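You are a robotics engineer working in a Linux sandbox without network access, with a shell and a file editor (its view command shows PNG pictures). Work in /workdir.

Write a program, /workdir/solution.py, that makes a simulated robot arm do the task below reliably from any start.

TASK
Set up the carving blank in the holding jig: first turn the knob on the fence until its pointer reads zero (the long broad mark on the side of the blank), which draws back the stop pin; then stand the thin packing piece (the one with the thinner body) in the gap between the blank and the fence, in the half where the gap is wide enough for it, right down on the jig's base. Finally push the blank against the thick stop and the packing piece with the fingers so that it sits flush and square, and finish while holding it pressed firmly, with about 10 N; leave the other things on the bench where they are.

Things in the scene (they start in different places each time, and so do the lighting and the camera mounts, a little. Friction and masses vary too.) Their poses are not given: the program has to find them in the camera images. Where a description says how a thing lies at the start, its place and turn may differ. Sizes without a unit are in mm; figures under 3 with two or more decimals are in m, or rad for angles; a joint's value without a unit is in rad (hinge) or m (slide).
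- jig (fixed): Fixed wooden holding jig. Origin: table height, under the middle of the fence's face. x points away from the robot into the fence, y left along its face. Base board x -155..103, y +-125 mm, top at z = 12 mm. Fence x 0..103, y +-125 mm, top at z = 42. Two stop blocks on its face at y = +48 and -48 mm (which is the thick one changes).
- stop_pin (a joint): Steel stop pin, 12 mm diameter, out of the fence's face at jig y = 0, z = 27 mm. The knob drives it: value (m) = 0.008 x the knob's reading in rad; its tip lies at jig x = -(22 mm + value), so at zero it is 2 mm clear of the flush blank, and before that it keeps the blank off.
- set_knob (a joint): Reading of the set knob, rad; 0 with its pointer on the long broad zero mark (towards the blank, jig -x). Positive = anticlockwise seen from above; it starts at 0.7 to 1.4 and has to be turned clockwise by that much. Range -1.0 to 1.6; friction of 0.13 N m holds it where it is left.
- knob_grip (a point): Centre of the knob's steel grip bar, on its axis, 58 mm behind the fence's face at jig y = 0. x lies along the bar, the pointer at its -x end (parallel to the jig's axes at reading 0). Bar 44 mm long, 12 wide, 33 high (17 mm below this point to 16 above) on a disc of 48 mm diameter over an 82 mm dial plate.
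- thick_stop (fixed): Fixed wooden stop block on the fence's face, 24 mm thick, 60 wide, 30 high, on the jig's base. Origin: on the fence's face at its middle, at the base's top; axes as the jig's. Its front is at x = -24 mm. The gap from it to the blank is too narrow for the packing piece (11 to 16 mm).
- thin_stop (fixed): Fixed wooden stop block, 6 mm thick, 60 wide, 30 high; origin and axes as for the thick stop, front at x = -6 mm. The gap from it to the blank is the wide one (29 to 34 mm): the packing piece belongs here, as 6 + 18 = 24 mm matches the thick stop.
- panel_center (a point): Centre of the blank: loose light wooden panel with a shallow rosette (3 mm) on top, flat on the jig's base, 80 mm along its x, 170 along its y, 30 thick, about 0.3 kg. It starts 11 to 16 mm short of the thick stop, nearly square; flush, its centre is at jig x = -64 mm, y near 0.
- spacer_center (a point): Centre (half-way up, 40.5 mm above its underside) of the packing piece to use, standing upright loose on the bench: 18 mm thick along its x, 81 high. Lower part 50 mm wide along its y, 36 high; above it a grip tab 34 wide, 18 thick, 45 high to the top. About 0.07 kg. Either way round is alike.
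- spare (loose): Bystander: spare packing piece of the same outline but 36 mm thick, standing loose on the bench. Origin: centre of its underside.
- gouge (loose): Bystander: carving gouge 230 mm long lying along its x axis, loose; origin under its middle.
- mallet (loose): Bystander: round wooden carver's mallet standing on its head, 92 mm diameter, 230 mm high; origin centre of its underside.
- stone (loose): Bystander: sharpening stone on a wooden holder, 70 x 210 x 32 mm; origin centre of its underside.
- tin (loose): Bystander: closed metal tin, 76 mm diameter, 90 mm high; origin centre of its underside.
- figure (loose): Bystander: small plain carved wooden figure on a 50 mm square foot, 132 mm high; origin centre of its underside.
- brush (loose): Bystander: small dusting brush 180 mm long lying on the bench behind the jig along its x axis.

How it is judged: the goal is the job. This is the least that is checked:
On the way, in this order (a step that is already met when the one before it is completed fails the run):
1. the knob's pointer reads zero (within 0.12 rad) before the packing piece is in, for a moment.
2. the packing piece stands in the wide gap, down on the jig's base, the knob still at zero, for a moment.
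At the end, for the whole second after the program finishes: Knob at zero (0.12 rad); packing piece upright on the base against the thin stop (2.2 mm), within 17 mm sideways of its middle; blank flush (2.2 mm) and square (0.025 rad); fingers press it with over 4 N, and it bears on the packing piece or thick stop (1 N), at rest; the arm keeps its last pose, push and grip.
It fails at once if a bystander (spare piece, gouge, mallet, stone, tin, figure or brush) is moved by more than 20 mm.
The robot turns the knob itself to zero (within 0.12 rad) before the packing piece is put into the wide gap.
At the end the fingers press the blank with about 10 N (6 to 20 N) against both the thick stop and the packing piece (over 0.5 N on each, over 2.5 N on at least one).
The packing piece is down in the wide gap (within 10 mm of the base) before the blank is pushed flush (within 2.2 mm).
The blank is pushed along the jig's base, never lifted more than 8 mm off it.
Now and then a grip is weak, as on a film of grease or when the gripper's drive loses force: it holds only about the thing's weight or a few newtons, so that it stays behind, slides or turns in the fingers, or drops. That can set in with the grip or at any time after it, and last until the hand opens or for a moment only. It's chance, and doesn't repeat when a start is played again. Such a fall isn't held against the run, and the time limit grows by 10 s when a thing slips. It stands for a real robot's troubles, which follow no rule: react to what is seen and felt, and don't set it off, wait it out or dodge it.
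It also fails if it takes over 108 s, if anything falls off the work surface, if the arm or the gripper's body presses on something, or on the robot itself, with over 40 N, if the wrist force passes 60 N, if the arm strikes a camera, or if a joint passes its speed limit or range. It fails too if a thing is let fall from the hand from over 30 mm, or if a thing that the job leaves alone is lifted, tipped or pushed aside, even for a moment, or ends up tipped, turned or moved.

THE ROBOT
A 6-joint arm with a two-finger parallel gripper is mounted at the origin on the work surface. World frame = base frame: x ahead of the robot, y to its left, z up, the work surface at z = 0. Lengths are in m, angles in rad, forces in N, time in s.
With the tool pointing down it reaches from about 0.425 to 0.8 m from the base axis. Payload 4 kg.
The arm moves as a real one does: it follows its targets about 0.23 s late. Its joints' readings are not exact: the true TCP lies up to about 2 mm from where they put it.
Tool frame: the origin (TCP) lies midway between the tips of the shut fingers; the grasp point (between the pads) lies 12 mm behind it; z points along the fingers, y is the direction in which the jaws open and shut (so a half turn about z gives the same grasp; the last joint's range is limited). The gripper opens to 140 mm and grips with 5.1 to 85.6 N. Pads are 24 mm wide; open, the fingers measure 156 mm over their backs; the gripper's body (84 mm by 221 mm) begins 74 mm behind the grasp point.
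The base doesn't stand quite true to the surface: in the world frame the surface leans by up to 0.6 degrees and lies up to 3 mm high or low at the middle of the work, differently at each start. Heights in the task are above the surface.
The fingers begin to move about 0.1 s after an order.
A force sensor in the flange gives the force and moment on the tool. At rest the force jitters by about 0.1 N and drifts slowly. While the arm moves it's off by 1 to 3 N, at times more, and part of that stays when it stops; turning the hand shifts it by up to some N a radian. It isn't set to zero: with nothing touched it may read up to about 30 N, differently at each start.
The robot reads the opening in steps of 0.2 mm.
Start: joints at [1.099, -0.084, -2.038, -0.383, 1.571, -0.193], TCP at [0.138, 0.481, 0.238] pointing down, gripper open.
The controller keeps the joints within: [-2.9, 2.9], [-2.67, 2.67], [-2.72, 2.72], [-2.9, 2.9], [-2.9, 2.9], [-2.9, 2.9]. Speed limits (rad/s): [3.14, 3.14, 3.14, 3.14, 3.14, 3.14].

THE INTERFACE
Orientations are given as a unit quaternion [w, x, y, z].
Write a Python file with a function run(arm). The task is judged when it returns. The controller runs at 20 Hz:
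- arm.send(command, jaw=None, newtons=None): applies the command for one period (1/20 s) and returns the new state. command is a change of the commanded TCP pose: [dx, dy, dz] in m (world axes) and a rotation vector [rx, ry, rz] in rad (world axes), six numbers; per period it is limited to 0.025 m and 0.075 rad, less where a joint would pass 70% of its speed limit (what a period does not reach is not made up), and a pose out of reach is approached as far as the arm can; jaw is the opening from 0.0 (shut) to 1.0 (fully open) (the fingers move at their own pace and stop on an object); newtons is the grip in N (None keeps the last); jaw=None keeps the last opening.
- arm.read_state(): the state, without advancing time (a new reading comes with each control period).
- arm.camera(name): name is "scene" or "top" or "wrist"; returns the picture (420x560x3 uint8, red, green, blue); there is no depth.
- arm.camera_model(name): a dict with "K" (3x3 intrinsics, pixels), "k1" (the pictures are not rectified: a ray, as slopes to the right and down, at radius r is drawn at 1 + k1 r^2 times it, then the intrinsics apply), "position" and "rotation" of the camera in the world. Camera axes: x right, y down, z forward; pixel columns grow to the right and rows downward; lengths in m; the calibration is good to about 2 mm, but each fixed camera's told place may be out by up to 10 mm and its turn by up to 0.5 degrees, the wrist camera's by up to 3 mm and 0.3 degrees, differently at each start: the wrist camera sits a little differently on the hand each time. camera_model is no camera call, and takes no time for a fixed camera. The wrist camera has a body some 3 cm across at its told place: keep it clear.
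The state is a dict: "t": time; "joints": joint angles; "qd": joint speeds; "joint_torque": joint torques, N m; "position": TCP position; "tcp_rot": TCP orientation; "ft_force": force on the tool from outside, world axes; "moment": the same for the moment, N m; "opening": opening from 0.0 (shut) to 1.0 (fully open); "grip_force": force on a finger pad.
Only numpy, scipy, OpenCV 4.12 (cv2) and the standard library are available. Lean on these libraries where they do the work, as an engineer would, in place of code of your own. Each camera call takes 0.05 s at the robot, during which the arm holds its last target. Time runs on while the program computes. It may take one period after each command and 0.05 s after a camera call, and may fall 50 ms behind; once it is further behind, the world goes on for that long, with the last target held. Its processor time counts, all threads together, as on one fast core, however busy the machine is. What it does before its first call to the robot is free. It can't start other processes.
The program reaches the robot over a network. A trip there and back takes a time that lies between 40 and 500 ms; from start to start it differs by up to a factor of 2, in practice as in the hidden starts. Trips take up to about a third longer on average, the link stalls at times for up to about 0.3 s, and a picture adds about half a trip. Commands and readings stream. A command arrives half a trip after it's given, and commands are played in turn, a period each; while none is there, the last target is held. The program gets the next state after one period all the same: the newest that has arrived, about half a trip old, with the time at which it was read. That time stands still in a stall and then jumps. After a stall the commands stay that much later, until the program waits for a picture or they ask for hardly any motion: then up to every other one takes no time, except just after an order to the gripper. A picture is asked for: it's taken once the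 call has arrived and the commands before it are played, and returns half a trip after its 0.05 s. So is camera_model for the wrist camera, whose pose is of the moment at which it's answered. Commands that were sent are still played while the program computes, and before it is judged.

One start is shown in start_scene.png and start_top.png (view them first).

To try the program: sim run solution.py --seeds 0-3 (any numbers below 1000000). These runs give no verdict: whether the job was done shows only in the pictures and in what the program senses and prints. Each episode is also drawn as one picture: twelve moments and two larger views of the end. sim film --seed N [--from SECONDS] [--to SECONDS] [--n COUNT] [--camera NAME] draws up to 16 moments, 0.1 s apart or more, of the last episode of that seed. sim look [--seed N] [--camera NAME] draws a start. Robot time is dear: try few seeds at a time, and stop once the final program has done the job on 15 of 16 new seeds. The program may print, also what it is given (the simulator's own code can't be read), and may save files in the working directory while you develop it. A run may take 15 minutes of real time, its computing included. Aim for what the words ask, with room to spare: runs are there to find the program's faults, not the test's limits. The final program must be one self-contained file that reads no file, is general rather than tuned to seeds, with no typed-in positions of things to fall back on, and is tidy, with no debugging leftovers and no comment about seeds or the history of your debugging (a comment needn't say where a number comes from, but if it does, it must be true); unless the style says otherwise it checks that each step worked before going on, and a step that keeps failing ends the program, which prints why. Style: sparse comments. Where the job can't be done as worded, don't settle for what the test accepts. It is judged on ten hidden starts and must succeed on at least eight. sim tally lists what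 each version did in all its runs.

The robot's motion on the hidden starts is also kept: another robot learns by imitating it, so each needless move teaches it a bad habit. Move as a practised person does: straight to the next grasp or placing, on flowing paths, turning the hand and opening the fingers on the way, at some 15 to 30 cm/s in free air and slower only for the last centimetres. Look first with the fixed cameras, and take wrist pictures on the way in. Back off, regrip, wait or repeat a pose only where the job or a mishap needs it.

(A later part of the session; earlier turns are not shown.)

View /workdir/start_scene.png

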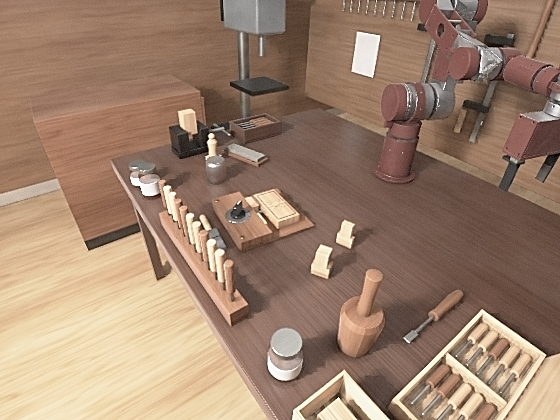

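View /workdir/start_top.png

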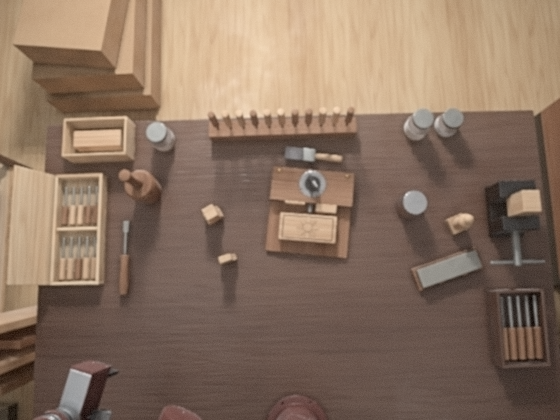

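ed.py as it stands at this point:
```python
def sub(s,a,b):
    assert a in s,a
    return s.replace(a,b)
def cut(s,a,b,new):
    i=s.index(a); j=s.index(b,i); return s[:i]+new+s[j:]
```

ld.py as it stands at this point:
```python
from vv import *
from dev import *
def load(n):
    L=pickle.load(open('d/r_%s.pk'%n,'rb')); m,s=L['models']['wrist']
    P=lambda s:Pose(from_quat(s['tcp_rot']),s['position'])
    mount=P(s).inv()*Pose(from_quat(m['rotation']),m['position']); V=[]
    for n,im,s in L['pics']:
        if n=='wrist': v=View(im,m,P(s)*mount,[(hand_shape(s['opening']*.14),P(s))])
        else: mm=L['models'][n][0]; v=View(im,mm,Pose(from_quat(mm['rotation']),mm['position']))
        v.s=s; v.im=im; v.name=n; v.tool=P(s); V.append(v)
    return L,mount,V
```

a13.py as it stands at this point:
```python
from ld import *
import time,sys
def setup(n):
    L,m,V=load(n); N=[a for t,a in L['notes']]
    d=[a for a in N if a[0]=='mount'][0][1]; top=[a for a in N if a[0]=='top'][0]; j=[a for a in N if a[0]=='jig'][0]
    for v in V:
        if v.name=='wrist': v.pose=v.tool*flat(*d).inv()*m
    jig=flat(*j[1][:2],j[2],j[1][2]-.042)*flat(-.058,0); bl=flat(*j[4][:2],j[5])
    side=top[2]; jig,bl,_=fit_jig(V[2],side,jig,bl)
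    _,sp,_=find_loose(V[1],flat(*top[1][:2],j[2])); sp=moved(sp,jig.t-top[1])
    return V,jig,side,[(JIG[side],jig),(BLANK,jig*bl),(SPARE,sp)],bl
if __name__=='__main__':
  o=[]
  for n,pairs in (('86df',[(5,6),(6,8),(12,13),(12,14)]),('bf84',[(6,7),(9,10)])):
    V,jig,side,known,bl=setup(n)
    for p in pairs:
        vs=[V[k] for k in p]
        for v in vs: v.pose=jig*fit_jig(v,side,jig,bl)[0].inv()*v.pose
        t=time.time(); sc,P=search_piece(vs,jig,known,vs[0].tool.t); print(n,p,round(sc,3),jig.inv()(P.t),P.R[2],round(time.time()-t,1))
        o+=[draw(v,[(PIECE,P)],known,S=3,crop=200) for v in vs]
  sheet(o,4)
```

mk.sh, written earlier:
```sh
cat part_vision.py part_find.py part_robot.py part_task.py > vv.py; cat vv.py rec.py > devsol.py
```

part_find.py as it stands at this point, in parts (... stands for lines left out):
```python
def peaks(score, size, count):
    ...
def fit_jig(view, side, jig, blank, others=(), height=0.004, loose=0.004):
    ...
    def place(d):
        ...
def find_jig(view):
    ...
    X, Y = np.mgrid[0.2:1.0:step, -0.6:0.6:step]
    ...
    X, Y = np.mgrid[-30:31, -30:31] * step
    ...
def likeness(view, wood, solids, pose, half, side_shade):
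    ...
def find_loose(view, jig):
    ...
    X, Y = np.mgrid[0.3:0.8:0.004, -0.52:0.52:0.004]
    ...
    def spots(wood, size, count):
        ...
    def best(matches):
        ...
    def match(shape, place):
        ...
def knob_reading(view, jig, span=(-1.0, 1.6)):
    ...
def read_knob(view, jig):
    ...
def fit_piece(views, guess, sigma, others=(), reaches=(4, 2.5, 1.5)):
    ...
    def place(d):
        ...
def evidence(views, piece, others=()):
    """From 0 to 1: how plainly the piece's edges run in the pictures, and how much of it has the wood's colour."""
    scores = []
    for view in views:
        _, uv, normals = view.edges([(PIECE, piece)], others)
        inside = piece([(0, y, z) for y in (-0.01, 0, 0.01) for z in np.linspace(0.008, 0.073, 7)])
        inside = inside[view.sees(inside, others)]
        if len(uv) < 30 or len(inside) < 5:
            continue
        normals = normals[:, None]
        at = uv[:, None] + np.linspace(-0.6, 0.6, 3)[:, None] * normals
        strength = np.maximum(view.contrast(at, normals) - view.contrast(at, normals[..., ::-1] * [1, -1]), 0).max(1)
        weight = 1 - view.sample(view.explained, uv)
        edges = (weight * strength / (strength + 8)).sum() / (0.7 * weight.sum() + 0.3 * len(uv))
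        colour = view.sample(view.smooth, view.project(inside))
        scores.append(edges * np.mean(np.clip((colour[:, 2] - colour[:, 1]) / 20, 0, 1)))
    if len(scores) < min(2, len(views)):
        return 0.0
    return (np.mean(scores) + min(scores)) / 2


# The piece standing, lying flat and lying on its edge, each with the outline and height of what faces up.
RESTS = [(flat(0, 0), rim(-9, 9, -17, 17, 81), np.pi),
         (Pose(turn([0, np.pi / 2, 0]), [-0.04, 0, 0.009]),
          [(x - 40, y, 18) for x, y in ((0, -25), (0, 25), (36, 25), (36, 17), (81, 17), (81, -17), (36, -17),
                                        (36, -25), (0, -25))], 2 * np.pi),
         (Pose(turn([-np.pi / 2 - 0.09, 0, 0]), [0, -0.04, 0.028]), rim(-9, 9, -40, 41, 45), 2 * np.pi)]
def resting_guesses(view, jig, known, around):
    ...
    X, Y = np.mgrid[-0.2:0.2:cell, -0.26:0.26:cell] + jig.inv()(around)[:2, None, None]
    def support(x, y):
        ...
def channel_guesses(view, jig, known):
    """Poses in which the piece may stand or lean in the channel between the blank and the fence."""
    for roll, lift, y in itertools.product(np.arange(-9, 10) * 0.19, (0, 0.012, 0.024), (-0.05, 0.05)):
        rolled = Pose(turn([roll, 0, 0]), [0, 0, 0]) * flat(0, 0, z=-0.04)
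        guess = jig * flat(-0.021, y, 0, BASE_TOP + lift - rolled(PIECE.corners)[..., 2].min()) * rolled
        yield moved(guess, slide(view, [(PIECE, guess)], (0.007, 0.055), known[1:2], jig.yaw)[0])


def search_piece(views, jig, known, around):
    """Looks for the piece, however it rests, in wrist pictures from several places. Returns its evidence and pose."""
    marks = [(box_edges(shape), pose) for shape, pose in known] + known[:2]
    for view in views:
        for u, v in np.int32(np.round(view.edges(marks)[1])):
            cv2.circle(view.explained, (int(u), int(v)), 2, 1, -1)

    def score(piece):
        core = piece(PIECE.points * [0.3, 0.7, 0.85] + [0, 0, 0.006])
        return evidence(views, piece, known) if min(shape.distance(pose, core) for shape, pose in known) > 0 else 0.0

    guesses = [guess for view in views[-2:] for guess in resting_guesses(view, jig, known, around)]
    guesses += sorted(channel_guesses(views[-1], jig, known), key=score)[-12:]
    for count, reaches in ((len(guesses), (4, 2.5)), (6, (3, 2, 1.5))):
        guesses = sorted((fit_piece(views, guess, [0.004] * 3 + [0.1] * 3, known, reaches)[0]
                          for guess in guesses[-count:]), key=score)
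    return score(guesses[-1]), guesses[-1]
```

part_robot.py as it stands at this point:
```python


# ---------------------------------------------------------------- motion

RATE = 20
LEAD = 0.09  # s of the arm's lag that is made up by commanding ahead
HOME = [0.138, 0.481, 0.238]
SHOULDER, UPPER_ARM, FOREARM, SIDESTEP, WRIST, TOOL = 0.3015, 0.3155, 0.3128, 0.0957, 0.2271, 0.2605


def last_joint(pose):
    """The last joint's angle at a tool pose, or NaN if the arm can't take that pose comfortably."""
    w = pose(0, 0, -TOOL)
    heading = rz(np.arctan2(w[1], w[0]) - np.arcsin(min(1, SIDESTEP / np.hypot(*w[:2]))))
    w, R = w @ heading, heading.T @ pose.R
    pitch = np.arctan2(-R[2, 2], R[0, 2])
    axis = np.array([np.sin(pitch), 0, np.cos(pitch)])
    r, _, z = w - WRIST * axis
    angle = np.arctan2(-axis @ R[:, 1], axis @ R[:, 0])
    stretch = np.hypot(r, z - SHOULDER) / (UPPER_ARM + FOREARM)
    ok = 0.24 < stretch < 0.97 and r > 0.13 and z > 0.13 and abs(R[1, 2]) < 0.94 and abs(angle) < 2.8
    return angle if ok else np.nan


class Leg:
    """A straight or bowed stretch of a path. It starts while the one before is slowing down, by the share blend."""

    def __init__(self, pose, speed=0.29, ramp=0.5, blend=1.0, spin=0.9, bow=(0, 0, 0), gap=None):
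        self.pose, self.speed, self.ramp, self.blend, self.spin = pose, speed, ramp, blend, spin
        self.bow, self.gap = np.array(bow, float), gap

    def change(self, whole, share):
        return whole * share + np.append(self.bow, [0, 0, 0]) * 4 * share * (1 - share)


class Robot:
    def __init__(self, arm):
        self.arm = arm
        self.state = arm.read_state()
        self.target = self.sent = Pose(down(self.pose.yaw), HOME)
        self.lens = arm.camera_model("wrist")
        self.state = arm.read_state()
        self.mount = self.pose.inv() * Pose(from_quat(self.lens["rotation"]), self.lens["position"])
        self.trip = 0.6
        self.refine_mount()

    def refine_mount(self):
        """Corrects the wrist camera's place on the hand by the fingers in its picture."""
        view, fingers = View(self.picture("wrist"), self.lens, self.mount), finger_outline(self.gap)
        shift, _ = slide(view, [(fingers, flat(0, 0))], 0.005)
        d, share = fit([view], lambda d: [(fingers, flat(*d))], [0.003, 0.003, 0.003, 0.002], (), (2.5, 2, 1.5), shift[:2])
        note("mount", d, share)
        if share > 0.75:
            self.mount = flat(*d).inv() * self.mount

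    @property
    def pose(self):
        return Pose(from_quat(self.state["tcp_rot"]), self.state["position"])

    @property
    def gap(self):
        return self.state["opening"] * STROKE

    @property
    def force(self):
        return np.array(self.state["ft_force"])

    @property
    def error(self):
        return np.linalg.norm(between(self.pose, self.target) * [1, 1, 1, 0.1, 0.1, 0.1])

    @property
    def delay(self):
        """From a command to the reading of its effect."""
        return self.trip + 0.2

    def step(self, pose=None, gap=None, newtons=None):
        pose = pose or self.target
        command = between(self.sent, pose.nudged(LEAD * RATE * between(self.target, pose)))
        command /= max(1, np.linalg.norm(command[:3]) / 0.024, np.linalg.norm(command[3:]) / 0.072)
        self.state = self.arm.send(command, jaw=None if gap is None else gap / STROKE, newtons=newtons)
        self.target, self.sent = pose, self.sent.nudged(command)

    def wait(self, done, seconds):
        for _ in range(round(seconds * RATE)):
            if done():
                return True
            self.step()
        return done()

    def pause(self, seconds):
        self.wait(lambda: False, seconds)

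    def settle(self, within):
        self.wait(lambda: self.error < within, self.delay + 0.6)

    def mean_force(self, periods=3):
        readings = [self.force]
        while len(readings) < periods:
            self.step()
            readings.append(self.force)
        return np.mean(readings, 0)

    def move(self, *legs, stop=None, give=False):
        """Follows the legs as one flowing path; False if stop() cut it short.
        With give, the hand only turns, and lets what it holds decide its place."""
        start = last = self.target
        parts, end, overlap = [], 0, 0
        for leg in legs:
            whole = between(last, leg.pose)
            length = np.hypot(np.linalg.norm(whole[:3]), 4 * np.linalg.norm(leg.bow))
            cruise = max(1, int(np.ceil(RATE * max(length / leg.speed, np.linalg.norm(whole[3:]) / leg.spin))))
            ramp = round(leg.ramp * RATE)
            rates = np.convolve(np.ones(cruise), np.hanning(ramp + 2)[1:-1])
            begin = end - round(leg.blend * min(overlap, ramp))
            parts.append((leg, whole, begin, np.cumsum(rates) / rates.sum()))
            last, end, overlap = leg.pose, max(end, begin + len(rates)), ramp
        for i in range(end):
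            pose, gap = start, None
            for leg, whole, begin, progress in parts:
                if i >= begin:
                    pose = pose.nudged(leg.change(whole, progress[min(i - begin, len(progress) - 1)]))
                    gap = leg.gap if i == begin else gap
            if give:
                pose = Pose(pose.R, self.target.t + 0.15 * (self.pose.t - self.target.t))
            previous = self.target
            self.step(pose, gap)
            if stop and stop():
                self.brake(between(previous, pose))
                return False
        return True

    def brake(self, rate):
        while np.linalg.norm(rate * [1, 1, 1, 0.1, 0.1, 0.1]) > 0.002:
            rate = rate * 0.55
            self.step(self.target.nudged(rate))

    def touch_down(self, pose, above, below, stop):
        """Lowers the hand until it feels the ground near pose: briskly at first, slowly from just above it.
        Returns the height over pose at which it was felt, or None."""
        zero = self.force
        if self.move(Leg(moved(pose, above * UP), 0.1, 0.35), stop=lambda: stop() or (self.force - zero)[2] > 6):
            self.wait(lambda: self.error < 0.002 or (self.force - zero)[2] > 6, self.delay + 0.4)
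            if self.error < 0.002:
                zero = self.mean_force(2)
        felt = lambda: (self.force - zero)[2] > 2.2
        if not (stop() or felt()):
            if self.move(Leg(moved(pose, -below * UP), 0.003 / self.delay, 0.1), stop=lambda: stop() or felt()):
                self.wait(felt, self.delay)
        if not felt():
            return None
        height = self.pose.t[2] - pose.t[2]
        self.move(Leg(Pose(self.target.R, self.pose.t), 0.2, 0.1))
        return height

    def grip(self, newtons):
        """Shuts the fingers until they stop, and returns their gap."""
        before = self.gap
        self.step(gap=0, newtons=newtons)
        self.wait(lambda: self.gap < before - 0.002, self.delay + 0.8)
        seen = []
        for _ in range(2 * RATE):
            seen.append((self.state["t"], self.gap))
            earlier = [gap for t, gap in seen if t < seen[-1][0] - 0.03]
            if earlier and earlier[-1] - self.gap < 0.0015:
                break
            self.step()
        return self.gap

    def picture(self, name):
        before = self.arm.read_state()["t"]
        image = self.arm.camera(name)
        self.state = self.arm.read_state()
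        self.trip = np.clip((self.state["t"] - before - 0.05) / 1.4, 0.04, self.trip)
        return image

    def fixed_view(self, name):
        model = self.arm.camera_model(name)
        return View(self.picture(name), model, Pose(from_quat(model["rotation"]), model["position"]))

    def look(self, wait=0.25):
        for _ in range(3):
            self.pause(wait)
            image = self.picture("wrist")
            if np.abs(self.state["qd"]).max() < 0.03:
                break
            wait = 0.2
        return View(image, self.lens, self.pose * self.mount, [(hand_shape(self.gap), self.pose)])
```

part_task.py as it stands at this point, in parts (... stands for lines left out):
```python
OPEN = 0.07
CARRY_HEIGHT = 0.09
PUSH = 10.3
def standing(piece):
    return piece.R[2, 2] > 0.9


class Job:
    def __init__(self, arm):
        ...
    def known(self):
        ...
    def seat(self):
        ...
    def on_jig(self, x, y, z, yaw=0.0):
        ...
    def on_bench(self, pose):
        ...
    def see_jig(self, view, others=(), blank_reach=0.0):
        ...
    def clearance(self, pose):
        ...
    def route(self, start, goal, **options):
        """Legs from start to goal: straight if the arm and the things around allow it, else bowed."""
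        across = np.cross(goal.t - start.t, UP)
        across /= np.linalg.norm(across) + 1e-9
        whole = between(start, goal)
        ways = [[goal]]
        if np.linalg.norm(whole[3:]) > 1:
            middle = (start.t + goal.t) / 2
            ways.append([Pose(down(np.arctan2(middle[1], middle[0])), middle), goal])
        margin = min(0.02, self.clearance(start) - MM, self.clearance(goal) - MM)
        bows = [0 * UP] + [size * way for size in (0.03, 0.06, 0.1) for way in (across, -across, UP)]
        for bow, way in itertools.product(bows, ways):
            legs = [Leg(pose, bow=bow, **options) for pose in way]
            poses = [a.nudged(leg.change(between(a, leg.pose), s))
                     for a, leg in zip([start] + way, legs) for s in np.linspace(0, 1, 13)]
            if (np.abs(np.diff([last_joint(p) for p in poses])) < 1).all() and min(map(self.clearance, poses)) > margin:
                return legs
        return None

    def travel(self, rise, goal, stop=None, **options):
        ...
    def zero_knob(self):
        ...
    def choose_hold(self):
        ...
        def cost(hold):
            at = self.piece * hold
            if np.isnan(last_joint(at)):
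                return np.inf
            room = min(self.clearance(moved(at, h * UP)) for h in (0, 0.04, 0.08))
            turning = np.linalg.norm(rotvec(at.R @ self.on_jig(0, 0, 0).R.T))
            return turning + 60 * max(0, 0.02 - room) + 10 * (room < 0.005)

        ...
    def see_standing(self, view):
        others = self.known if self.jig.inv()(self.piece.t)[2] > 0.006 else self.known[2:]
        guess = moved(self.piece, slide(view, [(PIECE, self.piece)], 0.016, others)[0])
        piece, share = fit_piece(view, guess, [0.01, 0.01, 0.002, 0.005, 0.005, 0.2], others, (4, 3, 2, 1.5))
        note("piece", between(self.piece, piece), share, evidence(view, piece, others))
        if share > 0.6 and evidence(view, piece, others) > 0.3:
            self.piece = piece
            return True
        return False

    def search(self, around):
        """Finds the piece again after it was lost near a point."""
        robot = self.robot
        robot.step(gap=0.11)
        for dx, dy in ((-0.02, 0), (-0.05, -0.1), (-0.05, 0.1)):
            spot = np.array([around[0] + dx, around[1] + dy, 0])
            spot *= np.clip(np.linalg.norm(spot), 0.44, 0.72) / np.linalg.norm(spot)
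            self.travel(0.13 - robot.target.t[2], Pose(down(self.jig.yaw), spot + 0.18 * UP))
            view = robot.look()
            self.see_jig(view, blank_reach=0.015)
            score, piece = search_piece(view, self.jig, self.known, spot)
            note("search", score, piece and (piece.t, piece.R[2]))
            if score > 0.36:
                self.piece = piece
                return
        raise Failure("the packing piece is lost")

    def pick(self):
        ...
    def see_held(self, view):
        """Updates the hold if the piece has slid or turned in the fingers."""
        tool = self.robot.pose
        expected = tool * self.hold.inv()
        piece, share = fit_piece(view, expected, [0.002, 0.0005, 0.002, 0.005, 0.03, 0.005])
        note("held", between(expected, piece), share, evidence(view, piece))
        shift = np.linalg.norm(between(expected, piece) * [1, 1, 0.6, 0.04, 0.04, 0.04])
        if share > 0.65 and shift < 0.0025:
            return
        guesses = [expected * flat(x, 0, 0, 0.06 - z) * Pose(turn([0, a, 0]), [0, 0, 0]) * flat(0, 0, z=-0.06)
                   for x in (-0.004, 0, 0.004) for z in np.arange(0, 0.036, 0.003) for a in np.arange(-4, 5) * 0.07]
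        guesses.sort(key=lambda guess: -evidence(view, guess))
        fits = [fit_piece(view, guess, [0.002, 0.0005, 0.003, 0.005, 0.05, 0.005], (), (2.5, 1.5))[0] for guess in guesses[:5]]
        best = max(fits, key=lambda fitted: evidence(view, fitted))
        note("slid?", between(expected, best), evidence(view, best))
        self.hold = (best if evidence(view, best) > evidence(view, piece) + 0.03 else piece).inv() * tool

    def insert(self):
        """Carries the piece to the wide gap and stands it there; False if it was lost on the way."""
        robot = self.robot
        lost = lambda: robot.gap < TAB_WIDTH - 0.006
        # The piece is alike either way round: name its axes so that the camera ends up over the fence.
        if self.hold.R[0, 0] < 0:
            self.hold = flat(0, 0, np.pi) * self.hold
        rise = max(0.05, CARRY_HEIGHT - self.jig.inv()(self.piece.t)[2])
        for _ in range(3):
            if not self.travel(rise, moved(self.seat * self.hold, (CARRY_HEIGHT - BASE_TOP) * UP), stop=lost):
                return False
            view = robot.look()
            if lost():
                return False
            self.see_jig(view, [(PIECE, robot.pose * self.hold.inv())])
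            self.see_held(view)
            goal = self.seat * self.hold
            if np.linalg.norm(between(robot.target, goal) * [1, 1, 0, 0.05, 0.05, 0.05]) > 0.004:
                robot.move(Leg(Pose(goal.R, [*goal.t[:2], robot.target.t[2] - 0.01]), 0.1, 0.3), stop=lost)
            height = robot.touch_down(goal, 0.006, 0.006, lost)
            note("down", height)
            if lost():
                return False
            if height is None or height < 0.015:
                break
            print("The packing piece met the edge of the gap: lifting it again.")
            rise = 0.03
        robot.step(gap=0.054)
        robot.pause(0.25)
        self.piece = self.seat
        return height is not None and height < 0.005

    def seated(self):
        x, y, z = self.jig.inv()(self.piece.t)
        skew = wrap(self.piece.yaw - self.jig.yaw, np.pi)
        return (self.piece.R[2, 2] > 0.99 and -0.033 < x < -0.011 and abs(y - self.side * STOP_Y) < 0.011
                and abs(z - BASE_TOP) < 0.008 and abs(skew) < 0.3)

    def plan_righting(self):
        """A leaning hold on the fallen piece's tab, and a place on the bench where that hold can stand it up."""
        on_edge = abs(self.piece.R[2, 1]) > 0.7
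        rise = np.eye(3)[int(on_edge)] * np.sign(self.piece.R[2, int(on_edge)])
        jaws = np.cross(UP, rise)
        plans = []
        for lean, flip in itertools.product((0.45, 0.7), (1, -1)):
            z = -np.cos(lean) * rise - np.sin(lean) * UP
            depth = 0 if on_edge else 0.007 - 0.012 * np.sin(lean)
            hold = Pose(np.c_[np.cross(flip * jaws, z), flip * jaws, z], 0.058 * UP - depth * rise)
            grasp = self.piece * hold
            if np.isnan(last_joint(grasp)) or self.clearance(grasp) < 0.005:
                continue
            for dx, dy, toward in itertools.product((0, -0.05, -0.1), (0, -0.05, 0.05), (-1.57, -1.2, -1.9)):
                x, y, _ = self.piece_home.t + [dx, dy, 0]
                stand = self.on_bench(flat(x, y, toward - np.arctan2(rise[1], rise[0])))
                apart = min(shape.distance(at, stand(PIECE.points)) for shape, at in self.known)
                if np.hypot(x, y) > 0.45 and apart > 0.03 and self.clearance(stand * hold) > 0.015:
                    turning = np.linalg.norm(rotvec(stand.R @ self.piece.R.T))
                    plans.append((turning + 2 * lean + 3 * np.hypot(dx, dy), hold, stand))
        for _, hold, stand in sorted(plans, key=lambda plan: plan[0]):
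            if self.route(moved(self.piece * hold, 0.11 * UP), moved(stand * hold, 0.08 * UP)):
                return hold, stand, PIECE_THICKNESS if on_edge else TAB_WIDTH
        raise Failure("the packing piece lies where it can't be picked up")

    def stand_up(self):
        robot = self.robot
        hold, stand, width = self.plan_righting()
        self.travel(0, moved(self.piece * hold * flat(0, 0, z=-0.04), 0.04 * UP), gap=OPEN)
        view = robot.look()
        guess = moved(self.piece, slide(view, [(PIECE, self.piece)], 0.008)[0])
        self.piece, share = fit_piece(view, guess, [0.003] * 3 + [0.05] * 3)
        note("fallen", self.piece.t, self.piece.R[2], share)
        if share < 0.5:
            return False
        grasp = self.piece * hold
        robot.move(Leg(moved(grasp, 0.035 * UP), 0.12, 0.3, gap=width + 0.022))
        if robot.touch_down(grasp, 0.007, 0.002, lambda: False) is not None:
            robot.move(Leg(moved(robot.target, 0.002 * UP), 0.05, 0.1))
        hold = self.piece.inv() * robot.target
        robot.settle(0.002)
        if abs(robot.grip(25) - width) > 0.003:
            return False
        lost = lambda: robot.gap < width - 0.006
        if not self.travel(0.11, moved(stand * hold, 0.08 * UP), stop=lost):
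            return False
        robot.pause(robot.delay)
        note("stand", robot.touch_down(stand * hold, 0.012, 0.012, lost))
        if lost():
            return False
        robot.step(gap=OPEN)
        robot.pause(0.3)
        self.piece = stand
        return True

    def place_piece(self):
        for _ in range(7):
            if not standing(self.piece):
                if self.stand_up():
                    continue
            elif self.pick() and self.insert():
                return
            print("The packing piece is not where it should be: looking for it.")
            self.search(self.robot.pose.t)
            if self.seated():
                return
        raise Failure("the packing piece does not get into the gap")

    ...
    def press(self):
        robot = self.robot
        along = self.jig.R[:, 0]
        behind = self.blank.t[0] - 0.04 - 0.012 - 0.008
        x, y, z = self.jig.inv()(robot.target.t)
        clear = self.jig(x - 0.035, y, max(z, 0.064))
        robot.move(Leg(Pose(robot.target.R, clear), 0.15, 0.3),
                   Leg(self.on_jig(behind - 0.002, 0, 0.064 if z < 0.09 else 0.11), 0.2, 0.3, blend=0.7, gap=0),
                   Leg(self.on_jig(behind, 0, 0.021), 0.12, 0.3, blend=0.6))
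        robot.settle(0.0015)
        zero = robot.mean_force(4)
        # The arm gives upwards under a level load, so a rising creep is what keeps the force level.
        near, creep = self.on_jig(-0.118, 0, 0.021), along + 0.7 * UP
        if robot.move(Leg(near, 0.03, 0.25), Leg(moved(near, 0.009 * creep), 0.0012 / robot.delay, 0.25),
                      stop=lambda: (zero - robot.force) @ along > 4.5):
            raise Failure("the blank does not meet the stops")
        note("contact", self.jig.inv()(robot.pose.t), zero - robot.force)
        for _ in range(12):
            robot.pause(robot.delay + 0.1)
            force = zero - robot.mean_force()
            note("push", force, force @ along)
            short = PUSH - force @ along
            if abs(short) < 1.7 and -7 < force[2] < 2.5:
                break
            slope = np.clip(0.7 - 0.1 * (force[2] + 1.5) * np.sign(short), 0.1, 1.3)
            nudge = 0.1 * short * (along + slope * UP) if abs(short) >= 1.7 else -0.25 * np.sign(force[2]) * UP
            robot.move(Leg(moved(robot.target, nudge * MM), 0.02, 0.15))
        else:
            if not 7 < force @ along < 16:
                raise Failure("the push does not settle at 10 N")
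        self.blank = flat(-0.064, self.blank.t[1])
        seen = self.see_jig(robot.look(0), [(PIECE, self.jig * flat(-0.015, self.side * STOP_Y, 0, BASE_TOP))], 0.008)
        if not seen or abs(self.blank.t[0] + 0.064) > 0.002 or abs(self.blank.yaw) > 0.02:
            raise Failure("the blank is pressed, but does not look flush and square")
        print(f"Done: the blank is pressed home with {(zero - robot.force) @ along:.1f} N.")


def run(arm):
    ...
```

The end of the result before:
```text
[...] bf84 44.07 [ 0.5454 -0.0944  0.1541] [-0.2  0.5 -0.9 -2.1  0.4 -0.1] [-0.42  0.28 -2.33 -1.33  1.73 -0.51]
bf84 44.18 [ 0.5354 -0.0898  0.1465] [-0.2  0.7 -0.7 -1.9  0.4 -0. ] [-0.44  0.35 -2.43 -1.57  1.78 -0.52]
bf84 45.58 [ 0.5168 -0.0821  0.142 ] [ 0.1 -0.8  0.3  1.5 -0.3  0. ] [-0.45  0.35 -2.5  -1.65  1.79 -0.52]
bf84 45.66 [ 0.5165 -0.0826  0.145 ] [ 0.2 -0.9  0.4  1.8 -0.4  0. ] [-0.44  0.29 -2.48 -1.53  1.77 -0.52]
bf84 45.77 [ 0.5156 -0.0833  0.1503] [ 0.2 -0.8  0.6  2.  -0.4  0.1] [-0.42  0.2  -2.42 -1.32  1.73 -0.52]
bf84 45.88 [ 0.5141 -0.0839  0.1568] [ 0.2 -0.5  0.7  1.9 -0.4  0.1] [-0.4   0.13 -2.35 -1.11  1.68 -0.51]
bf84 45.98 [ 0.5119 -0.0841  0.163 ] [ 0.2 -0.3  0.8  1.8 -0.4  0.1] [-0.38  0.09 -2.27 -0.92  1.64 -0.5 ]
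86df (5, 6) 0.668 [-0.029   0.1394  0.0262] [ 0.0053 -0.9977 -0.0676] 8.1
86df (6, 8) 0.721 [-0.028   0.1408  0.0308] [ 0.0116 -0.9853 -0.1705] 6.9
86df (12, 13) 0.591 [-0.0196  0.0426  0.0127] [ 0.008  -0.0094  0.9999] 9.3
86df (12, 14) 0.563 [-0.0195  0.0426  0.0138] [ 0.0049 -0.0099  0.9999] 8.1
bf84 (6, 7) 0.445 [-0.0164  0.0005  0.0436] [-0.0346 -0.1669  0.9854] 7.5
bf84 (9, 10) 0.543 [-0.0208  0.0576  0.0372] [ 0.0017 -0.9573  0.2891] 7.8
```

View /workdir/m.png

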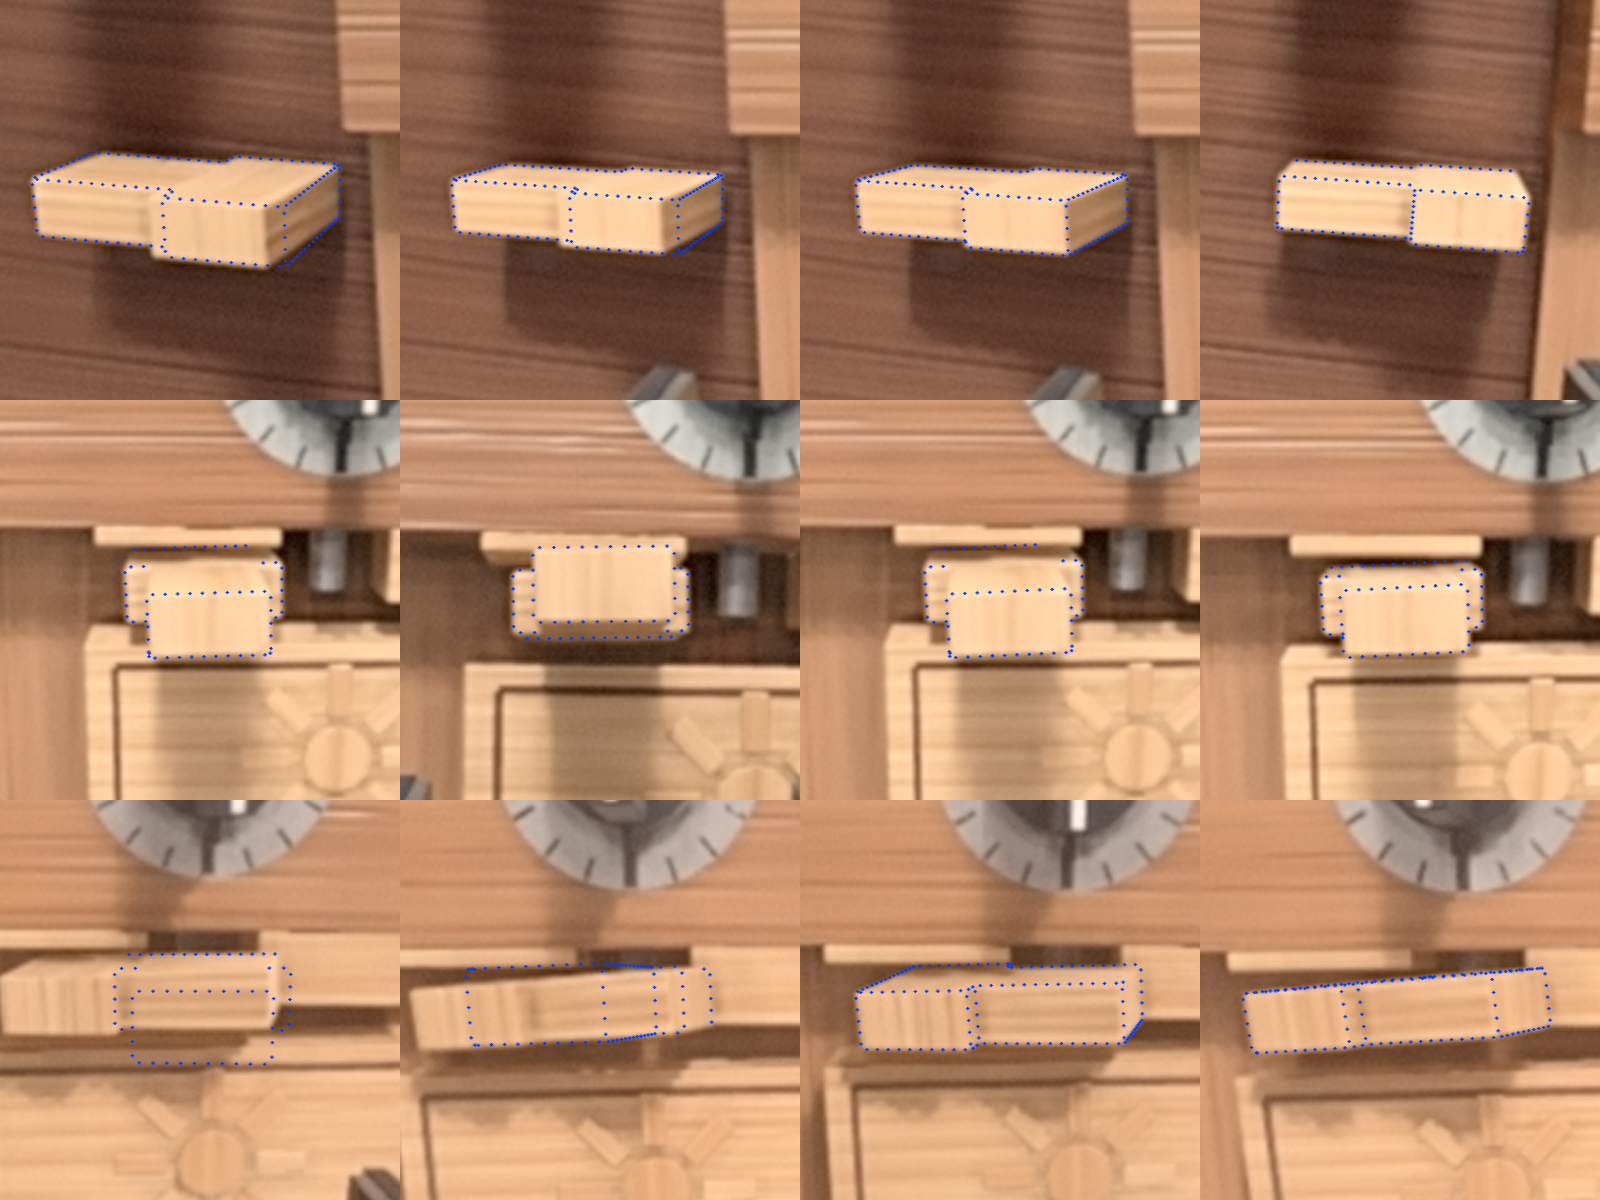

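```bash
cd /workdir; python3 - <<'E'
from ed import *
s=open('part_find.py').read()
s=sub(s,"-np.pi / 2 - 0.09, 0, 0]), [0, -0.04, 0.028])","-np.pi / 2 - 0.176, 0, 0]), [0, -0.037, 0.031])")
s=cut(s,"    for roll, lift, y in","        yield moved",'''    for roll, lift, y, yaw in itertools.product(np.arange(-9, 10) * 0.19, (0, 0.015), (-0.045, 0.045), (-0.08, 0, 0.08)):
        rolled = Pose(turn([roll, 0, 0]), [0, 0, 0]) * flat(0, 0, z=-0.04)
        guess = jig * flat(-0.021, y, yaw, BASE_TOP + lift - rolled(PIECE.corners)[..., 2].min()) * rolled
''')
s=sub(s,"(0.007, 0.055)","(0.006, 0.05)")
s=sub(s,'''    guesses += sorted(channel_guesses(views[-1], jig, known), key=score)[-12:]
''','''    guesses = sorted(guesses, key=score)[-14:]
    if np.linalg.norm(jig.inv()(around)[:2]) < 0.25:
        guesses += sorted(channel_guesses(views[-1], jig, known), key=score)[-14:]
''')
s=sub(s,'''    for count, reaches in ((len''','''    if not guesses:
        return 0.0, None
    for count, reaches in ((len''')
open('part_find.py','w').write(s)

s=open('part_robot.py').read()
s=cut(s,"def last_joint","class Leg",'''def joints(pose):
    """The arm's joint angles at a tool pose; NaN if it can't take that pose comfortably."""
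    w = pose(0, 0, -TOOL)
    heading = np.arctan2(w[1], w[0]) - np.arcsin(min(1, SIDESTEP / np.hypot(*w[:2])))
    w, R = w @ rz(heading), rz(-heading) @ pose.R
    pitch = np.arctan2(-R[2, 2], R[0, 2])
    axis = np.array([np.sin(pitch), 0, np.cos(pitch)])
    r, _, z = w - WRIST * axis
    bend = np.arccos(np.clip((r * r + (z - SHOULDER) ** 2 - UPPER_ARM ** 2 - FOREARM ** 2) / (2 * UPPER_ARM * FOREARM), -1, 1))
    lean = np.arctan2(r, z - SHOULDER) - np.arctan2(FOREARM * np.sin(bend), UPPER_ARM + FOREARM * np.cos(bend))
    q = np.array([heading, lean, -bend, pitch - lean - bend, np.arccos(-R[1, 2]), np.arctan2(-axis @ R[:, 1], axis @ R[:, 0])])
    ok = 0.45 < bend < 2.67 and r > 0.13 and z > 0.13 and 0.35 < q[4] < 2.8 and np.abs(q).max() < 2.8
    return q if ok else q * np.nan


''')
s=sub(s,'''share * (1 - share)

''','''share * (1 - share)

    def samples(self, start):
        return [start.nudged(self.change(between(start, self.pose), share)) for share in np.linspace(0, 1, 11)]

    def duration(self, start):
        whole = between(start, self.pose)
        length = np.hypot(np.linalg.norm(whole[:3]), 4 * np.linalg.norm(self.bow))
        sweep = np.nan_to_num(np.abs(np.diff([joints(pose) for pose in self.samples(start)], axis=0))).max() * 10
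        return max(length / self.speed, np.linalg.norm(whole[3:]) / self.spin, sweep / JOINT_SPEED)

''')
s=sub(s,"HOME = [","JOINT_SPEED = 1.3\nHOME = [")
s=cut(s,"            whole = between(last, leg.pose)\n            length","            ramp = round",'''            cruise = max(1, int(np.ceil(RATE * leg.duration(last))))
''')
s=sub(s,"parts.append((leg, whole,","parts.append((leg, between(last, leg.pose),")
s=sub(s,'''            wait = 0.2
''','''            wait = 0.2
''')
s=sub(s,'''    def mean_force(''','''    def resync(self):
        """After the controller has cut a command short, goes on from where the free arm has come to rest."""
        if self.error > 0.003 and np.abs(self.state["qd"]).max() < 0.03:
            note("RESYNC", between(self.target, self.pose))
            self.target = self.sent = self.pose

    def mean_force(''')
s=sub(s,'''        return View(image, self.lens, self.pose * self.mount''','''        self.resync()
        return View(image, self.lens, self.pose * self.mount''')
s=sub(s,"self.pose * self.mount, [(hand","self.pose * self.mount, [(hand")
s=sub(s,'''        self.state = self.arm.read_state()
        self.trip''','''        self.state = self.arm.read_state()
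        self.trip''')
s=sub(s,"    def look(self, wait=0.25):\n","    def look(self, wait=0.25):\n        self.sent_rest()\n").replace("        self.sent_rest()\n","")
open('part_robot.py','w').write(s)

s=open('part_task.py').read()
s=cut(s,"            poses = [a.nudged","                return legs",'''            poses = [pose for a, leg in zip([start] + way, legs) for pose in leg.samples(a)]
            if (np.abs(np.diff([joints(p) for p in poses], axis=0)) < 1).all() and min(map(self.clearance, poses)) > margin:
''')
s=sub(s,"np.isnan(last_joint(at))","np.isnan(joints(at)).any()")
s=sub(s,"fit_piece(view,","fit_piece([view],"); s=sub(s,"evidence(view,","evidence([view],")
s=cut(s,"    def search(","    def pick(",'''    def search(self):
        """Finds the piece again, in pictures from either side of where it was last known to be."""
        robot, around, views = self.robot, self.piece.t, []
        robot.step(gap=0.12)
        nearer = 1 if robot.target.t[1] > around[1] else -1
        for dx, dy in ((-0.03, 0.045), (-0.03, -0.045), (-0.07, -0.12), (-0.07, 0.12)):
            spot = np.array([around[0] + dx, around[1] + nearer * dy, 0])
            spot *= np.clip(np.linalg.norm(spot), 0.45, 0.72) / np.linalg.norm(spot)
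            self.travel(0.13 - robot.target.t[2], Pose(down(self.jig.yaw), spot + 0.17 * UP))
            view, before = robot.look(), self.jig
            if self.see_jig(view, blank_reach=0.015):
                for earlier in views:
                    earlier.pose = self.jig * before.inv() * earlier.pose
            views.append(view)
            if len(views) > 1:
                score, piece = search_piece(views, self.jig, self.known, around)
                note("search", score, piece and (self.jig.inv()(piece.t), piece.R[2]))
                if score > (0.5 if len(views) < 4 else 0.4):
                    self.piece = piece
                    return
        raise Failure("the packing piece is lost")

    def watch(self, width):
        """A test for having lost the piece, which meanwhile keeps track of where it is."""
        def lost():
            if self.robot.gap > width - 0.002:
                self.piece = self.robot.pose * self.hold.inv()
            return self.robot.gap < width - 0.006

        return lost

''')
s=sub(s,"        lost = lambda: robot.gap < TAB_WIDTH - 0.006\n","        lost = self.watch(TAB_WIDTH)\n")
s=sub(s,"self.search(self.robot.pose.t)","self.search()")
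s=cut(s,"    def plan_righting","            for dx, dy, toward",'''    def plan_righting(self):
        """A leaning hold on the fallen piece's tab, and a place on the bench where that hold can stand it up."""
        on_edge = int(abs(self.piece.R[2, 1]) > abs(self.piece.R[2, 0]))
        width = PIECE_THICKNESS if on_edge else TAB_WIDTH
        rise = np.eye(3)[on_edge] * np.sign(self.piece.R[2, on_edge])
        jaws = np.cross(UP, rise)
        tips = np.array(list(itertools.product((-0.012, 0.012), np.linspace(0.008, 0.019, 3) + width / 2, (0, -0.02))))
        tips = np.vstack([tips, tips * [1, -1, 1]])
        plans = []
        for tilt, flip, shallow in itertools.product((0.45, 0.7, 0.25), (1, -1), (0, 0.008)[:1 + on_edge]):
            lean = min(tilt + np.arcsin(self.piece.R[2, 2]), np.pi / 2)
            z = -np.cos(lean) * rise - np.sin(lean) * UP
            depth = -shallow if on_edge else 0.007 - 0.012 * np.sin(lean)
            hold = Pose(np.c_[np.cross(flip * jaws, z), flip * jaws, z], 0.058 * UP - depth * rise)
            grasp = self.piece * hold
            blocked = min(shape.distance(at, grasp(tips) + 0.006 * UP) for shape, at in self.known) == 0
            if blocked or np.isnan(joints(grasp)).any() or self.clearance(grasp) < 0.005:
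                continue
''')
s=sub(s,"plans.append((turning + 2 * lean + 3 * np.hypot(dx, dy), hold, stand))","plans.append((turning + 3 * abs(tilt - 0.45) + 50 * shallow + 3 * np.hypot(dx, dy), hold, stand))")
s=sub(s,"return hold, stand, PIECE_THICKNESS if on_edge else TAB_WIDTH","return hold, stand, width")
s=cut(s,"        self.travel(0, moved(self.piece * hold * flat","    def place_piece",'''        grasp = self.piece * hold
        self.travel(0, moved(grasp, 0.06 * UP), gap=width + 0.022)
        robot.settle(0.002)
        robot.resync()
        if robot.touch_down(grasp, 0.008, 0.001, lambda: False) is not None:
            robot.move(Leg(moved(robot.target, 0.002 * UP), 0.05, 0.1))
        self.hold = self.piece.inv() * robot.target
        robot.settle(0.002)
        if abs(robot.grip(25) - width) > 0.003:
            return False
        lost = self.watch(width)
        if not self.travel(0.11, moved(stand * self.hold, 0.08 * UP), stop=lost):
            return False
        robot.settle(0.002)
        robot.resync()
        note("stand", robot.touch_down(stand * self.hold, 0.012, 0.012, lost))
        if lost():
            return False
        robot.step(gap=OPEN)
        robot.pause(0.3)
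        self.piece = stand
        return True

''')
s=sub(s,"return piece.R[2, 2] > 0.9","return piece.R[2, 2] > 0.97")
s=cut(s,"        x, y, z = self.jig.inv()(robot.target.t)\n        clear","        robot.settle(0.0015)",'''        x, y, z = self.jig.inv()(robot.target.t)
        if z < 0.1:
            robot_way = [Leg(Pose(robot.target.R, self.jig(x - 0.035, y, 0.064)), 0.15, 0.3),
                         Leg(self.on_jig(behind - 0.002, 0, 0.064), 0.2, 0.3, blend=0.7, gap=0)]
        else:
            robot_way = [Leg(self.on_jig(behind - 0.002, 0, 0.11), gap=0)]
        robot.move(*robot_way, Leg(self.on_jig(behind, 0, 0.021), 0.12, 0.3, blend=0.6))
''').replace("robot_way","way")
open('part_task.py','w').write(s)
E
sh mk.sh;  python3 -c "
from ld import *
L,m,V=load('86df')
print(np.nanmax([np.abs(joints(Pose(from_quat(s[2]['tcp_rot']),s[2]['position']))-s[2]['joints']) for s in L['steps']],0))"; OMP_NUM_THREADS=1 python3 a13.py; sim run devsol.py --seeds 10-13
```

```text
[0.0001 0.0005 0.0002 0.0007 0.     0.0003]
86df (5, 6) 0.734 [-0.0284  0.1412  0.0301] [ 0.0067 -0.9854 -0.1702] 9.4
86df (6, 8) 0.72 [-0.028   0.1408  0.0308] [ 0.0126 -0.9855 -0.1691] 7.7
86df (12, 13) 0.594 [-0.0218  0.0442  0.0256] [-0.0165  0.0294  0.9994] 10.5
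86df (12, 14) 0.568 [-0.0196  0.0426  0.0136] [ 0.0033 -0.01    0.9999] 9.7
bf84 (6, 7) 0.56 [-0.0156 -0.018   0.0581] [-0.0358 -0.9873 -0.1546] 9.8
bf84 (9, 10) 0.61 [-0.0156 -0.018   0.0586] [-0.038  -0.9843 -0.1723] 9.1
seed 10: ran (29.47 s, 0.26 s of it while the program computed)
  peaks (forces smoothed over 0.04 s; joint_speed as a share of its limit): {'wrist_N': 11.89, 'joint_speed': 0.29}
  printed:
    0.73 mount [-0.0008 -0.0009 -0.0005  0.0016] 0.9931
    1.39 top [ 0.6374 -0.0776  0.    ] 1 1.36 [ 0.4942  0.3483 -0.    ] [0.632 0.304 0.   ] [0.6901 0.4327 0.    ] 0.3274
    5.48 jig [ 0.6952 -0.0913  0.0434] -0.1286 [0.0006 0.0078] [-0.0782  0.0009  0.    ] 0.0165 0.976
    5.48 reading 1.3434
    7.42 grip 0.012
    10.28 reading 0.0109
    13.51 piece [-0.003   0.0004  0.0003  0.0011  0.0005  0.1044] 0.8396 0.6556
    18.54 jig [ 0.6957 -0.0907  0.0422] -0.1298 [0.003  0.0067] [-0.0782  0.0009  0.    ] 0.0165 0.9966
    18.54 held [-0.0001  0.0003 -0.002  -0.0002 -0.0095  0.0005] 0.9038 0.65
    21.60 down 0.0014
    26.75 contact [-0.1167 -0.0002  0.0222] [ 4.5078 -1.5693  2.5532]
    27.50 push [ 9.1594 -1.6849  1.284 ] 9.2916
    28.00 jig [ 0.695  -0.0891  0.0419] -0.1308 [0.0021 0.0067] [-0.064   0.0007  0.    ] 0.0007 0.8612
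    Done: the blank is pressed home with 9.4 N.
    log d/r_3889.pk
seed 11: ran (26.24 s, 0.23 s of it while the program computed)
  peaks (forces smoothed over 0.04 s; joint_speed as a share of its limit): {'wrist_N': 24.79, 'joint_speed': 0.28}
  printed:
    0.46 mount [-0.0013  0.0019  0.0019  0.0006] 0.9375
    0.84 top [ 0.5713 -0.0923  0.    ] 1 1.34 [ 0.4393  0.3164 -0.    ] [0.6968 0.2168 0.    ] [0.657  0.3639 0.    ] 0.1726
    4.65 jig [ 0.6398 -0.1041  0.039 ] -0.1755 [-0.0036 -0.007 ] [-0.078   0.0023  0.    ] -0.017 0.9586
    4.65 reading 1.2366
    6.29 grip 0.012
    8.80 reading 0.0049
    11.68 piece [-0.0005  0.0016 -0.0002 -0.0015  0.0006  0.0355] 0.9159 0.7187
    16.13 jig [ 0.6399 -0.1042  0.0386] -0.1757 [-0.0037 -0.0006] [-0.078   0.0023  0.    ] -0.017 0.9608
    16.13 held [ 0.0001 -0.0003 -0.0015 -0.0028 -0.0106 -0.0002] 0.8269 0.6542
    18.78 down -0.0002
    23.28 contact [-0.117  -0.0002  0.0219] [ 5.4019 -1.1471  2.4826]
    23.83 push [ 8.0503 -1.4477  2.3147] 8.1808
    24.52 push [ 8.8971 -1.8349  1.6592] 9.0819
    24.86 jig [ 0.6392 -0.1016  0.0377] -0.1783 [-0.0069 -0.002 ] [-0.064   0.0035  0.    ] 0.0008 0.7914
    Done: the blank is pressed home with 9.2 N.
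    log d/r_6034.pk
seed 12: ran (25.84 s, 0.31 s of it while the program computed)
  peaks (forces smoothed over 0.04 s; joint_speed as a share of its limit): {'wrist_N': 26.37, 'joint_speed': 0.28}
  printed:
    0.52 mount [ 0.0019  0.0007  0.001  -0.0014] 0.9444
    0.95 top [ 0.6581 -0.0003  0.    ] 1 1.04 [0.5179 0.3822 0.    ] [0.708 0.3   0.   ] [0.6931 0.4158 0.    ] 0.1726
    4.70 jig [ 0.717  -0.0163  0.0454] -0.1188 [-0.0035 -0.0053] [-0.078  -0.0044  0.    ] -0.0051 0.9393
    4.70 reading 1.0051
    6.25 grip 0.012
    8.52 reading 0.0128
    11.34 piece [-0.0034  0.0019 -0.0018 -0.0005  0.0003  0.0077] 0.8899 0.721
    15.73 jig [ 0.7164 -0.0152  0.0436] -0.1181 [-0.0004 -0.0024] [-0.078  -0.0044  0.    ] -0.0051 0.9832
    15.73 held [-0.0001  0.0001 -0.0001 -0.0012 -0.0076 -0.0001] 0.88 0.6662
    18.28 down 0.0011
    22.88 contact [-0.1166 -0.0002  0.0221] [ 4.56   -0.6907  1.825 ]
    23.43 push [ 8.3586 -0.6885  1.7845] 8.3857
    24.13 push [ 9.4594 -0.7251  1.3078] 9.482
    24.46 jig [ 0.7159 -0.014   0.043 ] -0.1202 [-0.003  -0.0034] [-0.064  -0.0037  0.    ] 0.0011 0.8165
    Done: the blank is pressed home with 9.5 N.
    log d/r_d40b.pk
seed 13: ran (28.27 s, 0.25 s of it while the program computed)
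  peaks (forces smoothed over 0.04 s; joint_speed as a share of its limit): {'wrist_N': 15.51, 'joint_speed': 0.28}
  printed:
    0.47 mount [ 0.001   0.0026  0.0018 -0.0012] 0.9653
    0.93 top [ 0.6496 -0.0506  0.    ] -1 1.0 [ 0.4904  0.2403 -0.    ] [0.648 0.312 0.   ] [0.7507 0.4103 0.    ] 0.1964
    4.76 jig [ 0.693  -0.0656  0.0421] -0.0833 [-0.0017  0.0021] [-0.0775 -0.0048  0.    ] 0.0125 0.9619
    4.76 reading 0.9774
    6.47 grip 0.012
    8.75 reading 0.0002
    11.35 piece [-0.0018 -0.0012 -0.0003  0.0007  0.0017  0.0171] 0.8019 0.6283
    15.78 jig [ 0.6921 -0.0652  0.0408] -0.0847 [-0.0013  0.0027] [-0.0775 -0.0048  0.    ] 0.0125 0.9726
    15.78 held [-0.0001 -0.0001 -0.0009 -0.0002 -0.0006 -0.0001] 0.76 0.5782
    18.52 down 0.0
    23.68 contact [-0.1158 -0.0005  0.0229] [ 5.029  -0.4812  1.2947]
    24.28 push [12.2929 -0.7978 -1.7497] 12.321
    25.02 push [12.5996 -0.8096 -2.0576] 12.6284
    25.77 push [12.6081 -0.8126 -1.7896] 12.6364
    26.53 push [ 9.7948 -0.3676  0.8588] 9.7884
    26.88 jig [ 0.6926 -0.0634  0.041 ] -0.0848 [-0.0027  0.004 ] [-0.0643 -0.0056  0.    ] 0.0018 0.7749
    Done: the blank is pressed home with 9.9 N.
    log d/r_d716.pk
seed 10 drawn, picture: /workdir/pics/film_17_10.png
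seed 11 drawn, picture: /workdir/pics/film_17_11.png
seed 12 drawn, picture: /workdir/pics/film_17_12.png
seed 13 drawn, picture: /workdir/pics/film_17_13.png
4 run
```

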